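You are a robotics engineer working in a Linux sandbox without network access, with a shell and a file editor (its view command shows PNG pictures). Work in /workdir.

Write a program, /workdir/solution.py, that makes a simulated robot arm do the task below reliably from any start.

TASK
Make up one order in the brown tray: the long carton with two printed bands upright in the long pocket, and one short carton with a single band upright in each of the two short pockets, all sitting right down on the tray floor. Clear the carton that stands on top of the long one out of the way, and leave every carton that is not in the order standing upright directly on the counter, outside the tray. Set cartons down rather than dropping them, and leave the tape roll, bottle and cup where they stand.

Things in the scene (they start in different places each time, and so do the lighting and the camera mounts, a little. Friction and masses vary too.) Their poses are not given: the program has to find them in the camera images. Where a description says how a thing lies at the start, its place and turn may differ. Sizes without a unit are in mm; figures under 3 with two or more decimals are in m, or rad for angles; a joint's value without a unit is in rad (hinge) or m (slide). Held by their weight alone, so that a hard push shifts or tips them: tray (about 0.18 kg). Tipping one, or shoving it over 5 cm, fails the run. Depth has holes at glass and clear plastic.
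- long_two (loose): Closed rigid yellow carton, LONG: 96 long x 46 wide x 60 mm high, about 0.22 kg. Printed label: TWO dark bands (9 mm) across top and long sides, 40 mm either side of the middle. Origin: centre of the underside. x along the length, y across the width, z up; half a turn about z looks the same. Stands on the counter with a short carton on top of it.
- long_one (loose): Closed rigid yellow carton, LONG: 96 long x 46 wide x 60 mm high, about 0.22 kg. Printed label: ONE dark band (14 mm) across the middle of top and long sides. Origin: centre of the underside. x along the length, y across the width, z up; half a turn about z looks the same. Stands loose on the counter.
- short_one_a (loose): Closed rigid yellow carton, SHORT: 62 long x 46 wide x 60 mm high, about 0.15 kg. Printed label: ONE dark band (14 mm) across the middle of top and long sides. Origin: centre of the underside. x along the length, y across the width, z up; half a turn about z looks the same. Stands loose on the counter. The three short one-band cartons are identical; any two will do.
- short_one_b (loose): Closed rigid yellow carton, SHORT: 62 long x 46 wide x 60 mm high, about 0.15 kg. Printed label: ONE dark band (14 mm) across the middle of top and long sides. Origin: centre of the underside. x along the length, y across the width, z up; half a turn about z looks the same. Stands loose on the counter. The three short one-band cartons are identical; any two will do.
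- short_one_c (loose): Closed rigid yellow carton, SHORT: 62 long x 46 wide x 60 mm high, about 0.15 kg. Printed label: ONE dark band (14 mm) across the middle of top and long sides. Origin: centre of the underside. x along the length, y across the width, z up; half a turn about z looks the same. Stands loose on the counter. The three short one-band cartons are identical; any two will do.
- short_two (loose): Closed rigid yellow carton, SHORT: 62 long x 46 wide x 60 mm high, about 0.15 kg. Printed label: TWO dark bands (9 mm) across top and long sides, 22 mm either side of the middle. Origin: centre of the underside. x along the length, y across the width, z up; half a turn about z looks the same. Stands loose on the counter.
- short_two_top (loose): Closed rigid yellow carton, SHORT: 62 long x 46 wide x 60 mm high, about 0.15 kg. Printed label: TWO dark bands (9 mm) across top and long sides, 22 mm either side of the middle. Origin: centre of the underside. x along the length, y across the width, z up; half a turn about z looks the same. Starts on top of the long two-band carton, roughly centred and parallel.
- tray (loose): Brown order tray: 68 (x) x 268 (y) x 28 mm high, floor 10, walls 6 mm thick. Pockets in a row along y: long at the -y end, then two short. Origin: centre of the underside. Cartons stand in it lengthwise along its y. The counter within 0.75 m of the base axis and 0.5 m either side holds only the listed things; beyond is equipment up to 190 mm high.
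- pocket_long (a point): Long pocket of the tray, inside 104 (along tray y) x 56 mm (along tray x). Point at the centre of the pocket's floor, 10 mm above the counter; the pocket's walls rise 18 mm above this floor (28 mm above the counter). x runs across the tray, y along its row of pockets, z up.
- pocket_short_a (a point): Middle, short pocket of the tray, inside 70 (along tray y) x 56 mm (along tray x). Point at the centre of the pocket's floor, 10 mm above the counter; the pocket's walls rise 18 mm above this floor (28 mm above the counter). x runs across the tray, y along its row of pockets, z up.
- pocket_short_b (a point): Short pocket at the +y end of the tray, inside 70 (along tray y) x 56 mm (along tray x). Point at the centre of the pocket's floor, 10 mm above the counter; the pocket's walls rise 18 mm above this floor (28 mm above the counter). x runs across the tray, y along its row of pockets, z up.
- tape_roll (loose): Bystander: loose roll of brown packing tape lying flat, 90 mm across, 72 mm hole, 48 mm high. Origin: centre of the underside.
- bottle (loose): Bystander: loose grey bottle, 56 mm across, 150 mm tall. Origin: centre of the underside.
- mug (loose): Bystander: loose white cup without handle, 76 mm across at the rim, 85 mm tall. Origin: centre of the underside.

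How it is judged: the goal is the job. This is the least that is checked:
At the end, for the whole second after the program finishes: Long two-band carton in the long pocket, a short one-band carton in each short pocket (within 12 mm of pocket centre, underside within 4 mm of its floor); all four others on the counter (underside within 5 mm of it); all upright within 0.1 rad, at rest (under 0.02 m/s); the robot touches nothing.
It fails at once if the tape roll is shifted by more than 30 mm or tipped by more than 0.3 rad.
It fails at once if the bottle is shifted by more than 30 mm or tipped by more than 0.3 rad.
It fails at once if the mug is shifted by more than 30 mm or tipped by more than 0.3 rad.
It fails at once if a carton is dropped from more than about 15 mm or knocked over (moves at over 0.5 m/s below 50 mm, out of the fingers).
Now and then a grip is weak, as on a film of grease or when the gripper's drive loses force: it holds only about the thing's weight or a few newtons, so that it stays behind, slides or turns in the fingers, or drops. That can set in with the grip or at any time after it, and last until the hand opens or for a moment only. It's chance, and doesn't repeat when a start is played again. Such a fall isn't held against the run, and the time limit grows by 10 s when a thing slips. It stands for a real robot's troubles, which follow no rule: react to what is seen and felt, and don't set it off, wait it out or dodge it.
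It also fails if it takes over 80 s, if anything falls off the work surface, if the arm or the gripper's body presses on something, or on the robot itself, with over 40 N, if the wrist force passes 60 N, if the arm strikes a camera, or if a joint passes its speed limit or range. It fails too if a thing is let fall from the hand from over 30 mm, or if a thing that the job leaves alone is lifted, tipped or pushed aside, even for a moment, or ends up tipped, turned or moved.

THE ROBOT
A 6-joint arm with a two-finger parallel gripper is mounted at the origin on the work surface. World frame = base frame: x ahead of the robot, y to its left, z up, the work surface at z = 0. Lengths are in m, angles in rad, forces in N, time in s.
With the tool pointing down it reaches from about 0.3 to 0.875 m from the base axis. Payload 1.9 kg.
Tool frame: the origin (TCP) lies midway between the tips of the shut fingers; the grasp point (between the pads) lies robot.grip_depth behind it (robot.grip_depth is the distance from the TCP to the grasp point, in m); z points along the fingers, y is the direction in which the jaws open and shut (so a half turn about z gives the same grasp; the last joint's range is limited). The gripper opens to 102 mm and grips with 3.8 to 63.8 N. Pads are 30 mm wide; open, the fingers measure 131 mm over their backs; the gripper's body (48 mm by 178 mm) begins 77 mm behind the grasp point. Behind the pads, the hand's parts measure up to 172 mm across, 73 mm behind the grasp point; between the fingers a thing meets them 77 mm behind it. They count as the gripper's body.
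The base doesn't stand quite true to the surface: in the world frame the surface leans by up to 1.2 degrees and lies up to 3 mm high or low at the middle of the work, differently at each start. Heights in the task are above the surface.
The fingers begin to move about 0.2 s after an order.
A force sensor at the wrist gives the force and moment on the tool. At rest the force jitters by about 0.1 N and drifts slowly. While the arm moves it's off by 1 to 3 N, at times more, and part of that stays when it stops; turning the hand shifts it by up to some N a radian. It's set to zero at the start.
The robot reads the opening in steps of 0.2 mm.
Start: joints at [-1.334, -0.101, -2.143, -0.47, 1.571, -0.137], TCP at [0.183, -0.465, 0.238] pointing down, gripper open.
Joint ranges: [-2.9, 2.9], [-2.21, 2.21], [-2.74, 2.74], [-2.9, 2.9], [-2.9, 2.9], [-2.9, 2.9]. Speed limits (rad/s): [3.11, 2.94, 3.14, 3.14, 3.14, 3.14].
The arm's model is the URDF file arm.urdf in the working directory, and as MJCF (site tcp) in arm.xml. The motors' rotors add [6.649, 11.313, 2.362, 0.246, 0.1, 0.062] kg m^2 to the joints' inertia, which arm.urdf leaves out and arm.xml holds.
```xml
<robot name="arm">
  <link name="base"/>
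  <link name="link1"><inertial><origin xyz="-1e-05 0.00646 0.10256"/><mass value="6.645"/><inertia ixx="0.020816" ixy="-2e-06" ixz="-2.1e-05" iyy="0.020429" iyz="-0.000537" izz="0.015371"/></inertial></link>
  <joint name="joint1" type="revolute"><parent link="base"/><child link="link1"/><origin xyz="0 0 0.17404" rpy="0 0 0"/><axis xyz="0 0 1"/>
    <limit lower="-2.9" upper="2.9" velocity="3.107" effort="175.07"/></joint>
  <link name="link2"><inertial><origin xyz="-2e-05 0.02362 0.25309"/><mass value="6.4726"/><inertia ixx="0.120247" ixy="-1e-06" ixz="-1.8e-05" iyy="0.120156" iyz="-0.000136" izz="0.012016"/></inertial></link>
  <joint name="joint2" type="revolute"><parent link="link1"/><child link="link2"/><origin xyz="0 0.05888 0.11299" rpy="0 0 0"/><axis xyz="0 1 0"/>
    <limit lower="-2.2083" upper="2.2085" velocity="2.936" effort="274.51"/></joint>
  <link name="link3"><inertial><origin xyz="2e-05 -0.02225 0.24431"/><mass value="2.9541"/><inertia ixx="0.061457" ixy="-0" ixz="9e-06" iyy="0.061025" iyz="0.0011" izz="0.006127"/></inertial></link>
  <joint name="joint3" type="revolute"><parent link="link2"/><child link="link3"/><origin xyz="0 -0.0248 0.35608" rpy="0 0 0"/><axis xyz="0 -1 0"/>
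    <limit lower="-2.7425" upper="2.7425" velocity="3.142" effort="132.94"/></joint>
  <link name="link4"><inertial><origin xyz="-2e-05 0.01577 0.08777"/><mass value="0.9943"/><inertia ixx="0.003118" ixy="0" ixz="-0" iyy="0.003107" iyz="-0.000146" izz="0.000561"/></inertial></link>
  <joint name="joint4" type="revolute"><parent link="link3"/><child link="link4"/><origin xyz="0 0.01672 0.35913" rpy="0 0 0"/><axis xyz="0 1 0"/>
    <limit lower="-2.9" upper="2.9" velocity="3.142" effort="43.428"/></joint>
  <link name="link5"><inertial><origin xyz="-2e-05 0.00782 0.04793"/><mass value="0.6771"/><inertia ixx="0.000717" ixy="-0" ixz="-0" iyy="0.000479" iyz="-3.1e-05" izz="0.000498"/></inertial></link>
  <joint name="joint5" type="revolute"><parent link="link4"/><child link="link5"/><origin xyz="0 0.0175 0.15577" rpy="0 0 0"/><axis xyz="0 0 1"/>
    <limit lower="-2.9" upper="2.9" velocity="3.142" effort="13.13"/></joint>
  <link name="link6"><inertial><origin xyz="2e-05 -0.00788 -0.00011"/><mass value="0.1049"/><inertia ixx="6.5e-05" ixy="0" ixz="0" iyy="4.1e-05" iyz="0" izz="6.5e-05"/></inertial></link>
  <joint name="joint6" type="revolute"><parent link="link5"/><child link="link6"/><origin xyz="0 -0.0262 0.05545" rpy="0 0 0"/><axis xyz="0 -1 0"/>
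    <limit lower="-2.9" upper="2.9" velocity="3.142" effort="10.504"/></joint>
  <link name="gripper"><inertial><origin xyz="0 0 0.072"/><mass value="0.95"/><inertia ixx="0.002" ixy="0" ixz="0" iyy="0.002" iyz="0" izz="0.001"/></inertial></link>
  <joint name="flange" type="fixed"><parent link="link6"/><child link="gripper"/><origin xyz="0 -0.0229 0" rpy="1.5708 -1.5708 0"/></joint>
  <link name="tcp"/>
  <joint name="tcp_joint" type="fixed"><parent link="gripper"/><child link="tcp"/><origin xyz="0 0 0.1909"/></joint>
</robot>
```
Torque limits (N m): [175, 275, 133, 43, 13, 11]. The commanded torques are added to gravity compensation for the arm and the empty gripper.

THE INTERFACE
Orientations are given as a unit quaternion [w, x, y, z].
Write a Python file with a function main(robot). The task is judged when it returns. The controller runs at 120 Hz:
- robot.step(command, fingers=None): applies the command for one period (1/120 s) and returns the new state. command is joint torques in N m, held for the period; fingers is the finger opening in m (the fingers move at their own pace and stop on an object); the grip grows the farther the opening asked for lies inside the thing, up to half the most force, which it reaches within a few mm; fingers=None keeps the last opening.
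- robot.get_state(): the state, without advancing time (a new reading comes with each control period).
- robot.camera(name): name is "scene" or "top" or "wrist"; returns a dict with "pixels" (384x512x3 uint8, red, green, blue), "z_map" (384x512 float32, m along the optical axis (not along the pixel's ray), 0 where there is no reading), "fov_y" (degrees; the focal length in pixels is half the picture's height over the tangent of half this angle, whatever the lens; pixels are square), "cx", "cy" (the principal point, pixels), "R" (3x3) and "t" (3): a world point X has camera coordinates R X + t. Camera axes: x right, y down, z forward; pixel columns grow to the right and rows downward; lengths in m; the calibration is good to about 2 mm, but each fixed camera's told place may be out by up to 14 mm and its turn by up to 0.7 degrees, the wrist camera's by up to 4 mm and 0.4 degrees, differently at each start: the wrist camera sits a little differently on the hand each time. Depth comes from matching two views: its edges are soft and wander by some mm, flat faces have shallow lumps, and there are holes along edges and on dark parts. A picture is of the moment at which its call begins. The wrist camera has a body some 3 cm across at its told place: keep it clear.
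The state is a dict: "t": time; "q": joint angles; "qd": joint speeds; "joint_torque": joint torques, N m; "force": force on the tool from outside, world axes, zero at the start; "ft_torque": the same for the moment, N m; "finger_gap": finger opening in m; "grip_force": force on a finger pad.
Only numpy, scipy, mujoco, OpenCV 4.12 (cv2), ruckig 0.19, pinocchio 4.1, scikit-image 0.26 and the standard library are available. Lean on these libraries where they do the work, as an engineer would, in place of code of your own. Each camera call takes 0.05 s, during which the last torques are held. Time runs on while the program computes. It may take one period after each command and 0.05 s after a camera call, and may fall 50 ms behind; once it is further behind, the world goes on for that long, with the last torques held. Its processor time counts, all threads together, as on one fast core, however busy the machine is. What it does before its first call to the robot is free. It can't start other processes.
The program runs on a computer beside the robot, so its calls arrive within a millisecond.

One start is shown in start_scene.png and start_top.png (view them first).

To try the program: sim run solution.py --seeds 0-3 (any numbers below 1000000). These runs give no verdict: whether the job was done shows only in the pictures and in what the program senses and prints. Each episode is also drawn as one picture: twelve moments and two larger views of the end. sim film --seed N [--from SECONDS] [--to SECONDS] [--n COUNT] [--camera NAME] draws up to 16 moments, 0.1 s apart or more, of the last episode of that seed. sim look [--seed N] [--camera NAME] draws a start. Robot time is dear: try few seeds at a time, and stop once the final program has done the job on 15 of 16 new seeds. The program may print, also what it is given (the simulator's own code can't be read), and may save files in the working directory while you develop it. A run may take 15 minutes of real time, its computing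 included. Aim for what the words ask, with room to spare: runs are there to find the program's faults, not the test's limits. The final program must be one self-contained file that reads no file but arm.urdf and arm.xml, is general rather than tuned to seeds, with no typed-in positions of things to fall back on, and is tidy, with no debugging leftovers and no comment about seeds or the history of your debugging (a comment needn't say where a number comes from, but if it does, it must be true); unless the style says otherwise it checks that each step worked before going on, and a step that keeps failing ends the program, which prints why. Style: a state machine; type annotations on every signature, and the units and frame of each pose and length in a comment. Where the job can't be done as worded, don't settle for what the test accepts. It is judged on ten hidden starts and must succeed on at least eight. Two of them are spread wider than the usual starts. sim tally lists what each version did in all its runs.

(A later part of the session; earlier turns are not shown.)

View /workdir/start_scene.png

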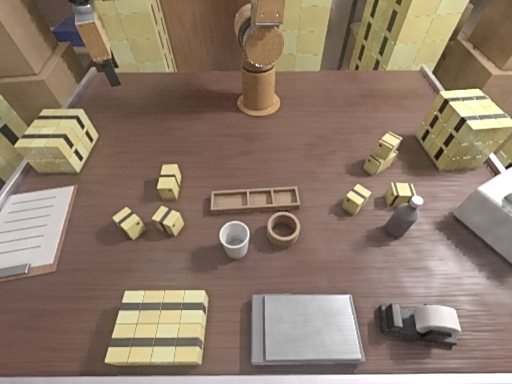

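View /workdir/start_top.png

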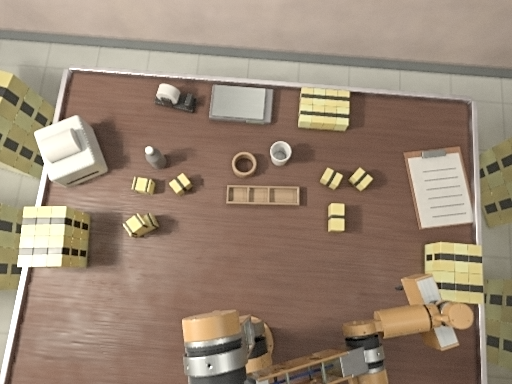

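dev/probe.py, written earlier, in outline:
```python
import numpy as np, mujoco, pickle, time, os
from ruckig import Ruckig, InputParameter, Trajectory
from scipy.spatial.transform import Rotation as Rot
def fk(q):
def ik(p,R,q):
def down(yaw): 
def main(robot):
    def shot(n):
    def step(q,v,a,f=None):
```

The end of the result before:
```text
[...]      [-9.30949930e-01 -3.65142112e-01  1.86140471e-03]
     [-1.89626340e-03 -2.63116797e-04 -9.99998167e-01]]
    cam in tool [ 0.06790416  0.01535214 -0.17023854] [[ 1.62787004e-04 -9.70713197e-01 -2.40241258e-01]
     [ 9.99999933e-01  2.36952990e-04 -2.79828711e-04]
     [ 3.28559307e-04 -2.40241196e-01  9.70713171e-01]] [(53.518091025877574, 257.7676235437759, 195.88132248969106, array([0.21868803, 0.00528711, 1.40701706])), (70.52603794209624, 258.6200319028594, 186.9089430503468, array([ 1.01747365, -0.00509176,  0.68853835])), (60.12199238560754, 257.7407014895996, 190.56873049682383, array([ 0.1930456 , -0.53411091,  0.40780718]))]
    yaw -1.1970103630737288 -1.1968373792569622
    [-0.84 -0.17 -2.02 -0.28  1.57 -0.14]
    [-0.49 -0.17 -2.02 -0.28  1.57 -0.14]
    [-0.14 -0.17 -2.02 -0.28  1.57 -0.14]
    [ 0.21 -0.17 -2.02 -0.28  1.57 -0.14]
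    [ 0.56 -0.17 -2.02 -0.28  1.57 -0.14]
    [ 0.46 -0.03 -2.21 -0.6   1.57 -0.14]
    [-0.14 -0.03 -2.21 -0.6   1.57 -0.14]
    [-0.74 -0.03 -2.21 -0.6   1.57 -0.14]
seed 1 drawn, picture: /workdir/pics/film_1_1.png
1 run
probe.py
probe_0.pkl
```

```bash
cd /workdir; cat > dev/v.py <<'E'
import pickle,numpy as np,cv2
o=pickle.load(open('dev/probe_0.pkl','rb'))
def cloud(c):
    f=192/np.tan(np.radians(c['fov_y'])/2); v,u=np.mgrid[:384,:512]; z=c['z_map']
    return (np.dstack([(u-c['cx'])/f*z,(v-c['cy'])/f*z,z])-c['t'])@c['R']
T=[]
for c in o['shots']:
    P=cloud(c); h=cv2.applyColorMap(np.clip((P[...,2]+.02)/.16*255,0,255).astype('u1'),cv2.COLORMAP_TURBO); h[c['z_map']==0]=0
    T.append(np.vstack([c['pixels'][...,::-1],h]))
cv2.imwrite('pics/a.png',np.hstack([T[i] for i in (0,1,3,5)]))
cv2.imwrite('pics/b.png',np.hstack([T[i] for i in (8,9,10,13)]))
L=o['log']; t=np.array([l[0] for l in L]); e=np.array([l[1]-l[4] for l in L]); tau=np.array([l[6] for l in L]); F=np.array([l[7] for l in L])
np.set_printoptions(precision=2,suppress=True,linewidth=200)
for i in range(0,420,6): print(round(t[i],2),e[i]*1e3,tau[i],F[i],L[i][2])
print([(round(l[0],2),l[8]) for l in L[-244::6]])
E
python dev/v.py
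```

View /workdir/pics/a.png

View /workdir/pics/b.png

View /workdir/pics/film_1_1.png

```text
0.15 [-0.  0.  0. -0.  0.  0.] [0.03 0.07 0.01 0.   0.   0.  ] [ 0.03  0.12 -0.04] [0. 0. 0. 0. 0. 0.]
0.2 [ 0.01 -0.23  0.35  0.45 -0.   -0.  ] [ -0.36 -22.79   7.49   0.25   0.01  -0.  ] [ 0.01  0.2  -1.66] [ 0.   -0.03  0.03  0.03  0.    0.  ]
0.25 [ 0.01 -0.33  0.77  2.18  0.    0.  ] [  0.53 -24.13  11.89   0.77  -0.    -0.  ] [ 0.19  0.64 -2.33] [ 0.   -0.12  0.12  0.12  0.    0.  ]
0.3 [ 0.   -0.13  0.71  2.84  0.    0.  ] [-0.43 -6.24  9.    1.64  0.   -0.  ] [ 0.05  0.59 -0.18] [ 0.   -0.16  0.26  0.28  0.    0.  ]
0.35 [-0.   -0.08  0.49  2.72 -0.    0.  ] [ 0.26 -3.57  4.71  1.88  0.01 -0.  ] [-0.13 -0.25  0.12] [ 0.   -0.17  0.35  0.48  0.    0.  ]
0.4 [ 0.   -0.12  0.4   2.24  0.   -0.  ] [ 0.28 -2.38  1.12  1.78  0.    0.  ] [ 0.1  -0.33  0.97] [ 0.   -0.17  0.37  0.62  0.    0.  ]
0.45 [ 0.   -0.13  0.42  1.81  0.    0.  ] [-0.57 -3.61  2.35  1.32  0.    0.  ] [-0.21 -0.22  0.02] [ 0.   -0.17  0.37  0.71  0.    0.  ]
0.5 [ 0.   -0.1   0.38  1.45  0.    0.  ] [ 0.06 -3.07  2.68  0.89  0.01  0.  ] [-0.06  0.65  0.46] [ 0.   -0.17  0.37  0.73  0.    0.  ]
0.55 [ 0.   -0.09  0.29  1.11  0.    0.  ] [-0.1  -4.37  2.93  0.47 -0.   -0.  ] [0.54 0.67 0.06] [ 0.   -0.17  0.37  0.69  0.    0.  ]
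0.6 [ 0.   -0.06  0.22  0.82 -0.   -0.  ] [ 0.04 -4.25  2.3   0.06  0.01 -0.  ] [ 0.03  0.67 -1.1 ] [ 0.   -0.17  0.37  0.59  0.    0.  ]
0.65 [ 0.   -0.02  0.06  0.53  0.    0.  ] [-0.17 -4.21 -1.88 -0.08  0.01  0.  ] [ 0.28  0.13 -0.66] [ 0.   -0.17  0.33  0.42  0.    0.  ]
0.7 [-0.    0.06 -0.06  0.29  0.    0.  ] [ 0.28  7.05 -7.    0.6   0.01 -0.  ] [ 0.05 -0.03  0.46] [ 0.   -0.16  0.22  0.23  0.    0.  ]
0.75 [-0.01  0.1  -0.05  0.09  0.    0.  ] [-0.56 23.83 -5.58  0.99  0.01  0.  ] [-0.2   0.59  0.97] [ 0.   -0.09  0.09  0.09  0.    0.  ]
0.8 [-0.   -0.05  0.1  -0.15  0.   -0.  ] [-0.4   6.91 -0.72  0.79 -0.01  0.  ] [0.07 0.21 0.49] [ 0.   -0.02  0.02  0.02  0.    0.  ]
0.85 [ 0.   -0.15  0.08 -0.3  -0.    0.  ] [ 0.08 -4.46  1.93  0.73 -0.01  0.  ] [-0.09  0.15 -0.33] [0. 0. 0. 0. 0. 0.]
0.9 [-0.   -0.05 -0.05 -0.36  0.   -0.  ] [-0.61 -3.55  1.56  0.76 -0.    0.  ] [ 0.08  0.28 -0.3 ] [0. 0. 0. 0. 0. 0.]
0.95 [ 0.    0.01 -0.08 -0.36 -0.    0.  ] [-0.14 -3.28  1.78  0.73 -0.    0.  ] [ 0.01  0.35 -0.14] [0. 0. 0. 0. 0. 0.]
1.0 [-0.    0.03 -0.09 -0.36  0.    0.  ] [-0.   -3.12  1.84  0.71  0.    0.  ] [-0.05  0.19 -0.12] [0. 0. 0. 0. 0. 0.]
1.05 [ 0.    0.03 -0.09 -0.36 -0.   -0.  ] [ 0.28 -3.52  2.03  0.66 -0.    0.  ] [ 0.04  0.12 -0.15] [0. 0. 0. 0. 0. 0.]
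1.1 [ 0.    0.03 -0.09 -0.36  0.    0.  ] [-0.2  -3.12  2.07  0.65 -0.01 -0.  ] [-0.15  0.34 -0.09] [0. 0. 0. 0. 0. 0.]
1.15 [-0.    0.03 -0.09 -0.36  0.    0.  ] [ 0.07 -1.77  1.71  0.66  0.   -0.  ] [-0.18  0.17 -0.1 ] [0. 0. 0. 0. 0. 0.]
1.2 [ 0.06  0.09 -0.15 -0.42  0.01 -0.  ] [ 6.71 11.36 -2.63  0.78  0.05 -0.  ] [-0.34  0.19 -0.15] [ 0.01  0.01 -0.01 -0.01 -0.   -0.  ]
1.25 [ 0.35  0.31 -0.87 -2.03  0.04 -0.  ] [17.8   3.4  -3.29 -0.78  0.14 -0.01] [-1.05 -0.02 -0.03] [ 0.07  0.02 -0.05 -0.06 -0.   -0.  ]
1.3 [ 0.44  0.4  -1.22 -4.57  0.06 -0.01] [27.62  2.07 -2.24 -1.06  0.22 -0.01] [-1.92 -0.27  0.75] [ 0.2   0.02 -0.05 -0.07 -0.   -0.  ]
1.35 [ 0.39  0.37 -1.22 -5.    0.08 -0.01] [32.66  1.28 -2.19 -0.88  0.26 -0.01] [-1.6  -0.82  0.22] [ 0.38  0.02 -0.05 -0.07 -0.   -0.  ]
1.4 [ 0.28  0.31 -1.01 -4.32  0.08 -0.01] [33.39  2.09 -1.9  -0.78  0.25 -0.01] [-1.23 -0.73 -0.2 ] [ 0.58  0.02 -0.05 -0.07 -0.   -0.  ]
1.45 [ 0.24  0.21 -0.79 -3.42  0.08 -0.01] [33.07  1.4  -2.26 -0.73  0.26 -0.01] [-1.05 -0.05 -0.8 ] [ 0.78  0.02 -0.05 -0.07 -0.   -0.  ]
1.5 [ 0.15  0.19 -0.59 -2.58  0.06 -0.01] [25.06  2.43 -2.14 -0.72  0.19 -0.  ] [-1.11 -0.78  0.33] [ 0.96  0.02 -0.05 -0.07 -0.   -0.  ]
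1.55 [ 0.1   0.12 -0.43 -1.9   0.03 -0.01] [16.28  2.68 -2.2  -0.7   0.14 -0.01] [-0.78 -0.66  0.1 ] [ 1.07  0.02 -0.05 -0.07 -0.   -0.  ]
1.6 [ 0.09  0.09 -0.33 -1.37  0.   -0.02] [ 7.13  1.76 -2.19 -0.75  0.06 -0.  ] [-0.63  1.83 -1.28] [ 1.12  0.02 -0.05 -0.07 -0.   -0.  ]
1.65 [ 0.08  0.06 -0.23 -0.97 -0.02 -0.01] [-2.18  2.54 -2.17 -0.77 -0.01 -0.  ] [ 0.39  1.57 -0.8 ] [ 1.11  0.02 -0.05 -0.07 -0.   -0.  ]
1.7 [ 0.09  0.05 -0.16 -0.7  -0.05 -0.02] [-11.39   3.02  -1.71  -0.82  -0.09   0.  ] [ 0.72  0.21 -0.71] [ 1.04  0.02 -0.05 -0.07 -0.   -0.  ]
1.75 [ 0.08  0.04 -0.12 -0.5  -0.07 -0.02] [-20.92   3.34  -2.14  -0.75  -0.17   0.  ] [ 1.    1.1  -0.07] [ 0.9   0.02 -0.05 -0.07 -0.   -0.  ]
1.8 [ 0.07  0.03 -0.08 -0.37 -0.08 -0.02] [-25.51   2.48  -1.77  -0.81  -0.2    0.  ] [1.45 2.59 0.88] [ 0.71  0.02 -0.05 -0.07 -0.   -0.  ]
1.85 [ 0.07  0.02 -0.06 -0.26 -0.08 -0.02] [-25.2    3.93  -1.75  -0.8   -0.19   0.  ] [1.68 2.33 1.81] [ 0.51  0.02 -0.05 -0.07 -0.   -0.  ]
1.9 [ 0.04  0.   -0.05 -0.18 -0.08 -0.02] [-25.83   3.67  -2.01  -0.81  -0.2    0.01] [2.14 2.24 0.6 ] [ 0.31  0.02 -0.05 -0.07 -0.   -0.  ]
1.95 [ 0.03  0.01 -0.03 -0.1  -0.05 -0.03] [-16.1    2.81  -1.66  -0.86  -0.12  -0.  ] [1.27 1.37 0.03] [ 0.15  0.02 -0.05 -0.07 -0.   -0.  ]
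2.0 [ 0.02 -0.    0.01 -0.01 -0.03 -0.03] [-6.97  3.8   0.91 -0.53 -0.06 -0.  ] [ 0.87  0.81 -0.45] [ 0.04  0.02 -0.04 -0.04 -0.   -0.  ]
2.05 [-0.01 -0.04 -0.02 -0.06  0.   -0.03] [ 1.49 -0.45 -1.38 -0.82  0.   -0.  ] [0.19 0.52 0.02] [ 0.  0. -0. -0. -0. -0.]
2.1 [-0.12 -0.02 -0.02  0.07 -0.   -0.03] [ 2.78  2.57 -1.74 -0.79  0.01 -0.01] [ 0.3   0.73 -0.18] [0. 0. 0. 0. 0. 0.]
2.15 [-0.17 -0.02  0.01  0.07 -0.   -0.03] [ 1.85  2.59 -1.81 -0.77  0.01 -0.  ] [ 0.32  0.29 -0.02] [0. 0. 0. 0. 0. 0.]
2.2 [-0.17 -0.02  0.01  0.07 -0.   -0.03] [ 1.87  3.31 -1.79 -0.78  0.01 -0.01] [0.39 0.4  0.04] [0. 0. 0. 0. 0. 0.]
2.25 [-0.17 -0.01  0.01  0.07 -0.   -0.03] [ 2.08  1.52 -1.81 -0.76  0.02 -0.01] [0.27 0.47 0.2 ] [0. 0. 0. 0. 0. 0.]
2.3 [-0.17 -0.02  0.01  0.07 -0.   -0.03] [ 1.32  3.29 -2.14 -0.72  0.01 -0.  ] [0.41 0.52 0.12] [0. 0. 0. 0. 0. 0.]
2.35 [-0.17 -0.02  0.01  0.07 -0.   -0.03] [ 1.02  2.68 -1.77 -0.75  0.01 -0.01] [0.35 0.35 0.18] [0. 0. 0. 0. 0. 0.]
2.45 [-0.17 -0.02  0.01  0.07 -0.   -0.03] [ 2.78  1.94 -1.63 -0.76  0.02 -0.01] [0.24 0.47 0.03] [ 0.  0.  0. -0. -0. -0.]
2.5 [ 0.05 -0.02  0.01  0.07  0.03 -0.03] [14.73  3.39 -2.   -0.69  0.11 -0.01] [-0.41  0.15  0.12] [ 0.04  0.    0.   -0.   -0.   -0.  ]
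2.55 [ 0.18 -0.04  0.    0.07  0.05 -0.03] [23.45  1.85 -1.67 -0.73  0.18 -0.01] [-0.6  -0.31 -0.41] [ 0.15  0.    0.   -0.   -0.   -0.  ]
2.6 [ 0.21 -0.04  0.    0.07  0.08 -0.03] [33.35  1.54 -2.1  -0.68  0.27 -0.01] [-1.15 -1.04  0.73] [ 0.31  0.    0.   -0.   -0.   -0.  ]
2.65 [ 0.16 -0.04  0.    0.07  0.07 -0.04] [33.4   1.18 -1.96 -0.66  0.26 -0.01] [-0.62 -1.28  1.1 ] [ 0.51  0.    0.   -0.   -0.   -0.  ]
2.7 [ 0.07 -0.04 -0.    0.08  0.06 -0.04] [26.28 -0.41 -2.14 -0.7   0.2  -0.01] [-0.07 -2.15  0.48] [ 0.7  0.   0.  -0.  -0.  -0. ]
2.75 [-0.01 -0.04 -0.    0.08  0.03 -0.04] [17.87  0.84 -2.08 -0.67  0.14 -0.01] [-0.57 -0.88  1.72] [ 0.83  0.    0.   -0.   -0.   -0.  ]
2.8 [-0.   -0.03  0.    0.07  0.01 -0.03] [ 9.19  0.98 -2.34 -0.63  0.07 -0.01] [ 0.32 -0.17  1.1 ] [ 0.9  0.   0.  -0.  -0.  -0. ]
2.85 [ 0.02 -0.02  0.01  0.07 -0.01 -0.03] [-1.15  0.32 -1.97 -0.69 -0.   -0.01] [ 1.67  1.11 -0.68] [ 0.9  0.   0.  -0.  -0.  -0. ]
2.9 [ 0.04 -0.02  0.01  0.07 -0.04 -0.03] [-9.94  1.8  -1.89 -0.69 -0.08 -0.01] [ 0.97  0.99 -0.15] [ 0.84  0.    0.   -0.   -0.   -0.  ]
2.95 [ 0.05 -0.01  0.01  0.07 -0.06 -0.03] [-18.92   1.5   -1.82  -0.71  -0.15  -0.01] [0.09 1.66 0.07] [ 0.72  0.    0.   -0.   -0.   -0.  ]
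3.0 [ 0.03 -0.01  0.02  0.07 -0.09 -0.03] [-26.28   2.21  -1.6   -0.74  -0.21  -0.01] [ 0.62  2.77 -0.12] [ 0.54  0.    0.   -0.   -0.   -0.  ]
3.05 [ 0.06 -0.01  0.02  0.07 -0.08 -0.02] [-26.21   2.79  -1.66  -0.72  -0.21  -0.01] [ 1.09  2.13 -0.39] [ 0.34  0.    0.   -0.   -0.   -0.  ]
3.1 [ 0.09 -0.01  0.02  0.07 -0.06 -0.03] [-17.34   1.53  -1.67  -0.74  -0.13  -0.01] [ 1.15  1.8  -0.24] [ 0.16  0.    0.   -0.   -0.   -0.  ]
3.15 [ 0.09 -0.02  0.02  0.07 -0.03 -0.03] [-7.8   1.05 -1.98 -0.71 -0.06 -0.01] [ 1.01  1.29 -0.08] [ 0.05  0.    0.   -0.   -0.   -0.  ]
3.2 [ 0.05 -0.02  0.01  0.07 -0.01 -0.03] [ 0.55  1.89 -2.01 -0.65 -0.   -0.01] [ 0.8   0.86 -0.31] [ 0.  0.  0. -0. -0. -0.]
3.25 [-0.05 -0.02  0.02  0.07 -0.01 -0.03] [ 2.59  1.16 -1.7  -0.71  0.02 -0.01] [0.72 0.83 0.04] [0. 0. 0. 0. 0. 0.]
3.3 [-0.11 -0.02  0.01  0.07 -0.   -0.03] [ 2.52  1.26 -1.96 -0.68  0.02 -0.01] [ 0.57  0.91 -0.13] [0. 0. 0. 0. 0. 0.]
3.35 [-0.12 -0.02  0.01  0.07 -0.   -0.03] [ 2.85  1.46 -1.88 -0.67  0.02 -0.01] [ 0.41  0.89 -0.05] [0. 0. 0. 0. 0. 0.]
3.4 [-0.12 -0.02  0.01  0.07 -0.01 -0.04] [ 2.44  0.93 -1.95 -0.66  0.02 -0.01] [0.61 0.71 0.09] [0. 0. 0. 0. 0. 0.]
3.45 [-0.12 -0.02  0.01  0.07 -0.   -0.03] [ 2.48  1.44 -1.67 -0.67  0.02 -0.02] [0.54 0.6  0.08] [0. 0. 0. 0. 0. 0.]
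3.5 [-0.12 -0.02  0.01  0.07 -0.01 -0.03] [ 1.74  0.94 -1.69 -0.67  0.01 -0.01] [ 0.42  0.85 -0.05] [0. 0. 0. 0. 0. 0.]
3.6 [-0.12 -0.02  0.01  0.07 -0.   -0.03] [ 2.01  1.4  -1.69 -0.65  0.   -0.01] [0.47 0.85 0.07] [0. 0. 0. 0. 0. 0.]
3.65 [ 0.   -0.03  0.01  0.07  0.02 -0.03] [13.08  1.08 -1.91 -0.65  0.1  -0.02] [ 0.12  0.   -0.29] [0.03 0.   0.   0.   0.   0.  ]
3.7 [ 0.09 -0.03  0.01  0.07  0.05 -0.03] [22.88  0.59 -1.72 -0.63  0.18 -0.02] [ 0.11 -0.53 -0.31] [0.12 0.   0.   0.   0.   0.  ]
[(11.08, 0.10197), (11.13, 0.10197), (11.18, 0.10197), (11.23, 0.09702), (11.28, 0.085635), (11.33, 0.071775), (11.38, 0.057255), (11.43, 0.042405), (11.48, 0.027555), (11.53, 0.012539999999999999), (11.58, 0.004455), (11.63, 0.001485), (11.68, 0.000495), (11.73, 0.000495), (11.78, 0.000495), (11.83, 0.000495), (11.88, 0.000495), (11.93, 0.000495), (11.98, 0.000495), (12.03, 0.000495), (12.13, 0.000495), (12.18, 0.000495), (12.23, 0.000495), (12.28, 0.000495), (12.33, 0.0037949999999999998), (12.38, 0.014685), (12.43, 0.028215), (12.48, 0.042735), (12.53, 0.05742), (12.58, 0.06567), (12.63, 0.068475), (12.68, 0.069465), (12.73, 0.069795), (12.78, 0.06996), (12.83, 0.06996), (12.88, 0.06996), (12.93, 0.06996), (12.98, 0.06996), (13.03, 0.06996), (13.08, 0.06996), (13.13, 0.06996)]
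```

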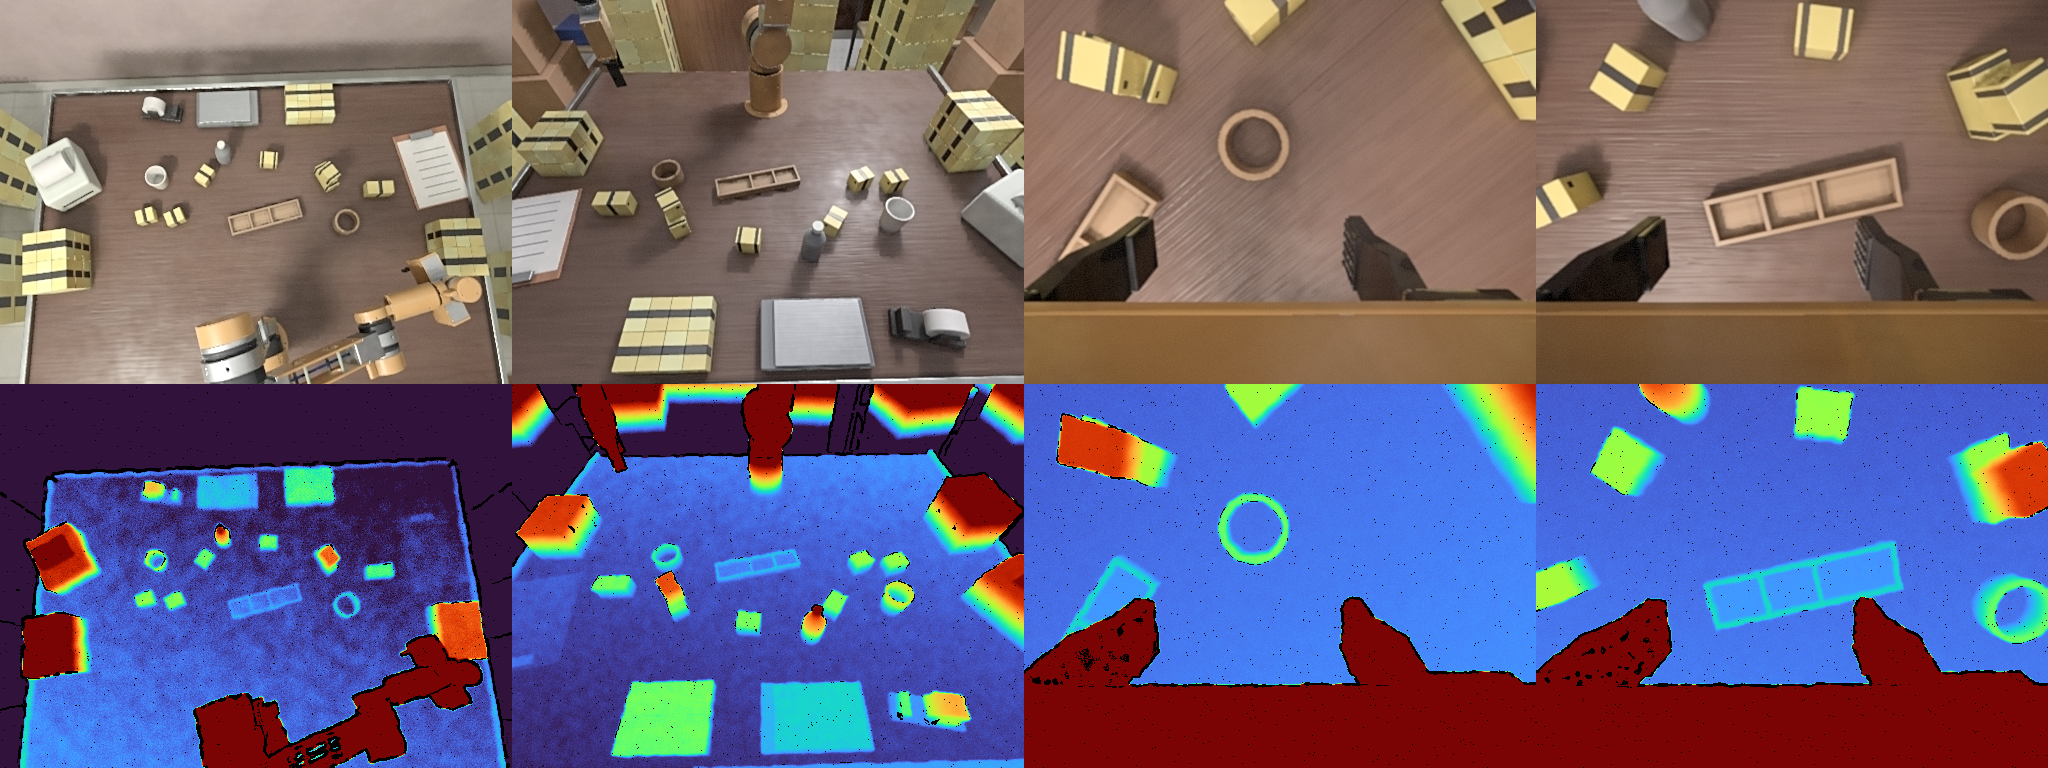

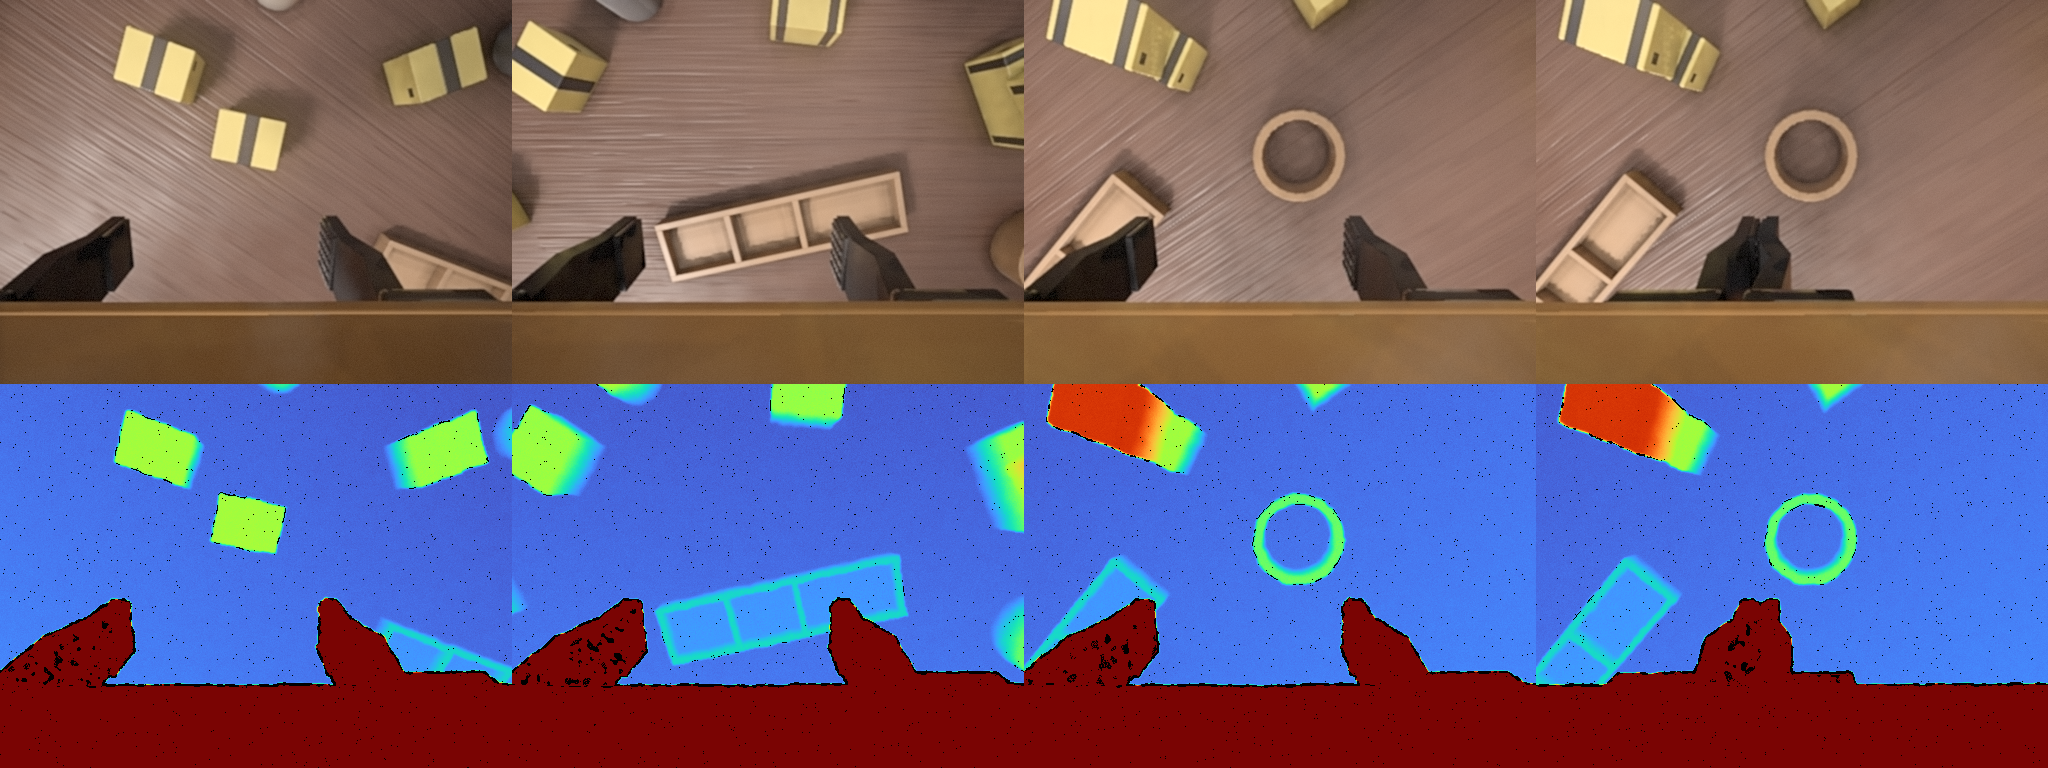

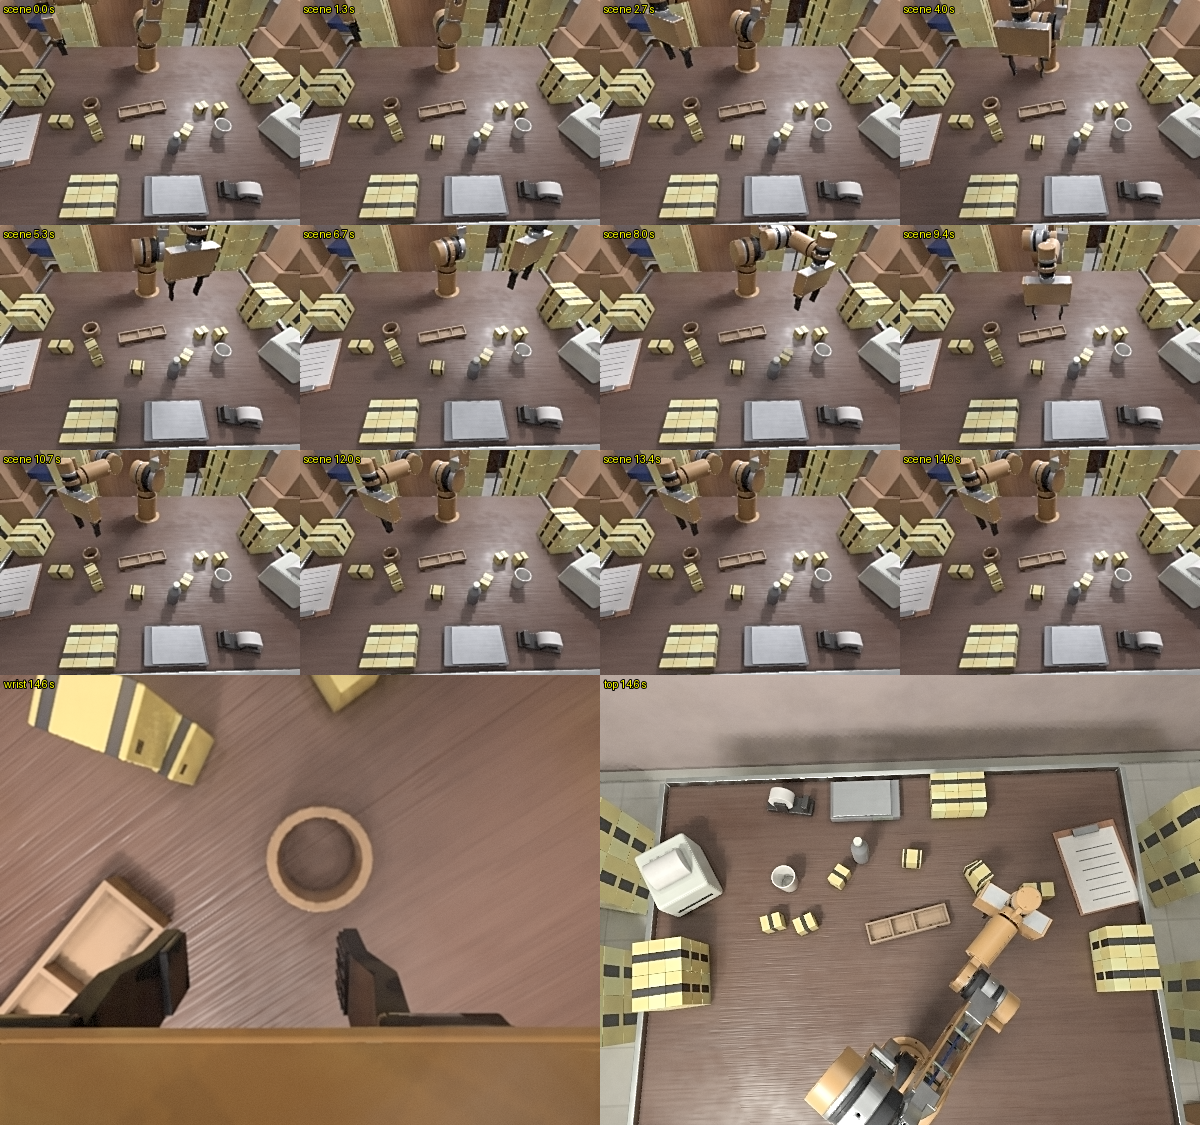

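```bash
cd /workdir; cat > dev/v2.py <<'E'
import pickle,numpy as np,cv2,sys
sys.path.insert(0,'dev'); from probe import *
np.set_printoptions(precision=4,suppress=True,linewidth=200)
o=pickle.load(open('dev/probe_0.pkl','rb'))
def cloud(c):
    f=192/np.tan(np.radians(c['fov_y'])/2); v,u=np.mgrid[:384,:512]; z=c['z_map']
    return (np.dstack([(u-c['cx'])/f*z,(v-c['cy'])/f*z,z])-c['t'])@c['R']
for i,c in enumerate(o['shots']):
    if c['name']!='wrist':continue
    p,R=fk(c['q']); P=cloud(c); ok=c['z_map']>0
    Q=P[ok&(abs(P[...,2])<.02)]
    for th in(.01,.004,.003):
        A=np.c_[Q[:,:2]-[.5,0],np.ones(len(Q))]; k=np.linalg.lstsq(A,Q[:,2],rcond=None)[0]; r=Q[:,2]-A@k; Q=Q[abs(r)<th]
    print(i,R.T@(-c['R'].T@c['t']-p),Rot.from_matrix(R.T@c['R'].T).as_rotvec(),k,r.std())
for i in (10,13,14):
    c=o['shots'][i];p,R=fk(c['q']); T=((cloud(c)-p)@R)[c['z_map']>0]*1e3
    print(i)
    for z in range(5,-130,-8):
        s=T[(T[:,2]<z)&(T[:,2]>z-8)]
        print(z,[ (len(a),np.percentile(a[:,0],[2,98]).round(),np.percentile(a[:,1],[2,98]).round()) for a in (s[s[:,1]<0],s[s[:,1]>0]) if len(a)>10])
L=o['log']; v=np.array([l[2] for l in L]);a=np.array([l[3] for l in L]);q=np.array([l[1] for l in L]);tau=np.array([l[6] for l in L])
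res=[]
for k in range(len(L)):
    d.qpos[:]=q[k];d.qvel[:]=v[k];d.qacc[:]=a[k];mujoco.mj_inverse(m,d);res.append(tau[k]-d.qfrc_inverse)
res=np.array(res)
for j in range(4):
    s=abs(v[:,j])>.04; print(j,np.linalg.lstsq(np.c_[np.sign(v[s,j]),v[s,j],np.ones(s.sum()),a[s,j]],res[s,j],rcond=None)[0])
c=o['shots'][8]; cv2.imwrite('pics/a.png',cv2.resize(c['pixels'][:200,:,::-1],None,fx=3,fy=3,interpolation=cv2.INTER_NEAREST))
print((c['z_map'][138,200:300]*1e3).round(1)); print(c['pixels'][138,205:220])
E
python dev/v2.py; for s in $(seq 10 21); do sim look --seed $s --camera top >/dev/null; done; python -c "
import cv2,numpy as np
ims=[cv2.resize(cv2.imread(f'pics/look_{i}.png')[90:290,80:460],None,fx=1.6,fy=1.6) for i in range(8,20)]
cv2.imwrite('pics/m.png',np.vstack([np.hstack(ims[k:k+3]) for k in (0,3,6,9)]))"
```

View /workdir/pics/m.png

View /workdir/pics/a.png

```text
2 [ 0.0679  0.0154 -0.1702] [-0.1902 -0.1907  1.5622] [-0.016   0.0017  0.002 ] 0.000841505985074269
3 [ 0.0679  0.0154 -0.1702] [-0.1902 -0.1907  1.5622] [-0.0174  0.0017  0.0012] 0.0009310064759695641
4 [ 0.0679  0.0154 -0.1702] [-0.1902 -0.1907  1.5622] [-0.0183  0.0013  0.0007] 0.0009380758376857144
5 [ 0.0679  0.0154 -0.1702] [-0.1902 -0.1907  1.5622] [-0.0193  0.0007  0.0003] 0.0009633127545443155
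6 [ 0.0679  0.0154 -0.1702] [-0.1902 -0.1907  1.5622] [-0.0197 -0.0002  0.0001] 0.0009501626080026081
7 [ 0.0679  0.0154 -0.1702] [-0.1902 -0.1907  1.5622] [-0.0198 -0.0012 -0.    ] 0.0009403832630790605
8 [ 0.0679  0.0154 -0.1702] [-0.1902 -0.1907  1.5622] [-0.0199 -0.0009 -0.0001] 0.0008201206341463492
9 [ 0.0679  0.0154 -0.1702] [-0.1902 -0.1907  1.5622] [-0.0196  0.0006  0.0003] 0.0008798691503651338
10 [ 0.0679  0.0154 -0.1702] [-0.1902 -0.1907  1.5622] [-0.0177  0.0017  0.001 ] 0.0008174502358327501
13 [ 0.0679  0.0154 -0.1702] [-0.1902 -0.1907  1.5622] [-0.0177  0.0019  0.0011] 0.0008354694611717937
14 [ 0.0679  0.0154 -0.1702] [-0.1902 -0.1907  1.5622] [-0.0178  0.0017  0.0011] 0.0008275816979476135
10
5 [(73, array([-38.,  12.]), array([-95., -54.])), (52, array([-35.,  12.]), array([49., 61.]))]
-3 [(327, array([-18.,  12.]), array([-64., -53.])), (178, array([-17.,  12.]), array([48., 76.]))]
-11 [(456, array([-20.,  12.]), array([-73., -53.])), (273, array([-23.,  13.]), array([48., 60.]))]
-19 [(542, array([-16.,  13.]), array([-67., -53.])), (382, array([-17.,  13.]), array([48., 63.]))]
-27 [(891, array([-15.,  13.]), array([-65., -53.])), (622, array([-16.,  13.]), array([49., 70.]))]
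-35 [(930, array([-14.,  13.]), array([-67., -56.])), (720, array([-13.,  13.]), array([51., 65.]))]
-43 [(944, array([-10.,  12.]), array([-69., -58.])), (746, array([-10.,  13.]), array([53., 66.]))]
-51 [(613, array([-5., 13.]), array([-69., -52.])), (427, array([-6., 13.]), array([28., 65.]))]
-59 [(569, array([-1., 13.]), array([-71., -53.])), (455, array([-1., 13.]), array([50., 80.]))]
-67 [(622, array([ 4., 13.]), array([-67., -41.])), (436, array([ 5., 13.]), array([51., 87.]))]
-75 [(277, array([ 9., 16.]), array([-64., -20.])), (303, array([ 9., 16.]), array([39., 88.]))]
-83 [(224, array([13., 17.]), array([-59.,  -2.])), (1155, array([14., 18.]), array([10., 81.]))]
-91 [(1028, array([18., 22.]), array([-48.,  -1.])), (1761, array([18., 22.]), array([ 2., 77.]))]
-99 [(4059, array([20., 22.]), array([-44.,  -1.])), (6723, array([20., 22.]), array([ 2., 72.]))]
-107 [(4780, array([20., 22.]), array([-38.,  -1.])), (8613, array([20., 22.]), array([ 1., 67.]))]
-115 [(4975, array([20., 22.]), array([-32.,  -1.])), (9653, array([20., 22.]), array([ 1., 61.]))]
-123 []
13
5 [(29, array([-37.,  12.]), array([-100.,   -1.])), (13, array([-13.,  12.]), array([ 0., 13.]))]
-3 [(103, array([-30.,  13.]), array([-69.,  -1.])), (54, array([-10.,  13.]), array([ 0., 13.]))]
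-11 [(153, array([ 2., 13.]), array([-21.,  -0.])), (100, array([-8., 13.]), array([ 0., 15.]))]
-19 [(215, array([-14.,  13.]), array([-38.,  -0.])), (103, array([ 1., 13.]), array([ 0., 12.]))]
-27 [(593, array([-11.,  13.]), array([-19.,  -0.])), (128, array([-19.,  13.]), array([ 0., 61.]))]
-35 [(468, array([-9., 13.]), array([-17.,  -6.])), (249, array([-1., 13.]), array([ 1., 14.]))]
-43 [(583, array([-9., 13.]), array([-20.,  -7.])), (247, array([-9., 13.]), array([  3., 111.]))]
-51 [(286, array([-5., 13.]), array([-55.,  -9.])), (270, array([-6., 13.]), array([ 2., 73.]))]
-59 [(316, array([-1., 13.]), array([-47.,  -5.])), (372, array([-1., 13.]), array([ 2., 71.]))]
-67 [(387, array([ 4., 13.]), array([-58.,  -7.])), (372, array([ 4., 13.]), array([ 3., 67.]))]
-75 [(261, array([ 9., 16.]), array([-51.,  -1.])), (260, array([ 9., 16.]), array([ 1., 84.]))]
-83 [(1039, array([15., 17.]), array([-36.,  -6.])), (1086, array([14., 18.]), array([ 2., 69.]))]
-91 [(1174, array([18., 22.]), array([-48.,  -1.])), (1753, array([18., 22.]), array([ 1., 76.]))]
-99 [(4055, array([20., 22.]), array([-44.,  -1.])), (6785, array([20., 22.]), array([ 2., 72.]))]
-107 [(4769, array([20., 22.]), array([-38.,  -1.])), (8621, array([20., 22.]), array([ 1., 67.]))]
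-115 [(4964, array([20., 22.]), array([-32.,  -1.])), (9672, array([20., 22.]), array([ 1., 61.]))]
-123 []
14
5 [(60, array([-23.,  12.]), array([-62., -37.])), (44, array([-37.,  11.]), array([30., 52.]))]
-3 [(267, array([-17.,  12.]), array([-52., -37.])), (123, array([-28.,  13.]), array([32., 44.]))]
-11 [(393, array([-15.,  12.]), array([-50., -37.])), (186, array([-16.,  12.]), array([32., 45.]))]
-19 [(441, array([-19.,  12.]), array([-51., -37.])), (285, array([-18.,  12.]), array([32., 45.]))]
-27 [(818, array([-16.,  13.]), array([-49., -37.])), (470, array([-14.,  13.]), array([33., 44.]))]
-35 [(813, array([-14.,  13.]), array([-51., -40.])), (601, array([-13.,  13.]), array([35., 48.]))]
-43 [(903, array([-10.,  13.]), array([-53., -42.])), (646, array([-10.,  13.]), array([37., 55.]))]
-51 [(557, array([-6., 13.]), array([-55., -43.])), (326, array([-5., 13.]), array([38., 76.]))]
-59 [(527, array([-1., 13.]), array([-60., -37.])), (319, array([-0., 13.]), array([37., 69.]))]
-67 [(518, array([ 4., 13.]), array([-61., -33.])), (366, array([ 5., 13.]), array([13., 68.]))]
-75 [(324, array([ 8., 16.]), array([-60., -22.])), (271, array([ 9., 16.]), array([15., 81.]))]
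-83 [(687, array([14., 17.]), array([-58., -19.])), (1105, array([14., 18.]), array([19., 72.]))]
-91 [(1095, array([18., 22.]), array([-48.,  -1.])), (1800, array([18., 22.]), array([ 2., 76.]))]
-99 [(4080, array([20., 22.]), array([-44.,  -1.])), (6745, array([20., 22.]), array([ 1., 72.]))]
-107 [(4772, array([20., 22.]), array([-38.,  -1.])), (8619, array([20., 22.]), array([ 1., 67.]))]
-115 [(4968, array([20., 22.]), array([-32.,  -1.])), (9641, array([20., 22.]), array([ 1., 61.]))]
-123 []
0 [ 3.4016  0.5151 -0.0027 -0.052 ]
1 [ 4.8383 -8.9382  0.4307  0.3509]
2 [2.0631 0.2683 0.0457 0.0511]
3 [0.8164 0.2692 0.014  0.0023]
[366.8 366.  366.8 366.1 366.3 365.4 365.6 366.8 366.3 366.7 365.5 365.9 361.    0.    0.  313.7 308.6 305.9 306.  308.4 307.4 307.  306.5 306.5 305.5 307.6 307.6 308.4 307.9 307.  309.2 309.  307.3
 306.5 307.8 307.2 308.7 307.1 307.1 307.2 307.4 306.1 306.1 307.4 307.  308.2 306.5 307.4 306.5 307.4 306.3 306.5 306.8 307.  306.8 306.  307.1 306.8 307.1 306.8 307.4 307.5 307.2 308.3 307.2 307.5
 308.1 307.7 306.3 307.5 307.6 307.2 307.7 308.5 307.  306.6 308.4 307.1 308.  308.6 308.6 314.1   0.  353.3 364.4 365.4 366.5 368.1 366.8 367.4 366.9 368.1 367.5 366.6 365.9 366.9 366.1 367.5 366.2
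 366.8]
[[142 117 101]
 [144 118 103]
 [148 123 107]
 [157 132 116]
 [164 139 123]
 [162 137 119]
 [153 128 106]
 [140 115  88]
 [159 135  98]
 [210 185 139]
 [243 218 162]
 [250 226 162]
 [251 226 158]
 [251 226 156]
 [251 226 155]]
```

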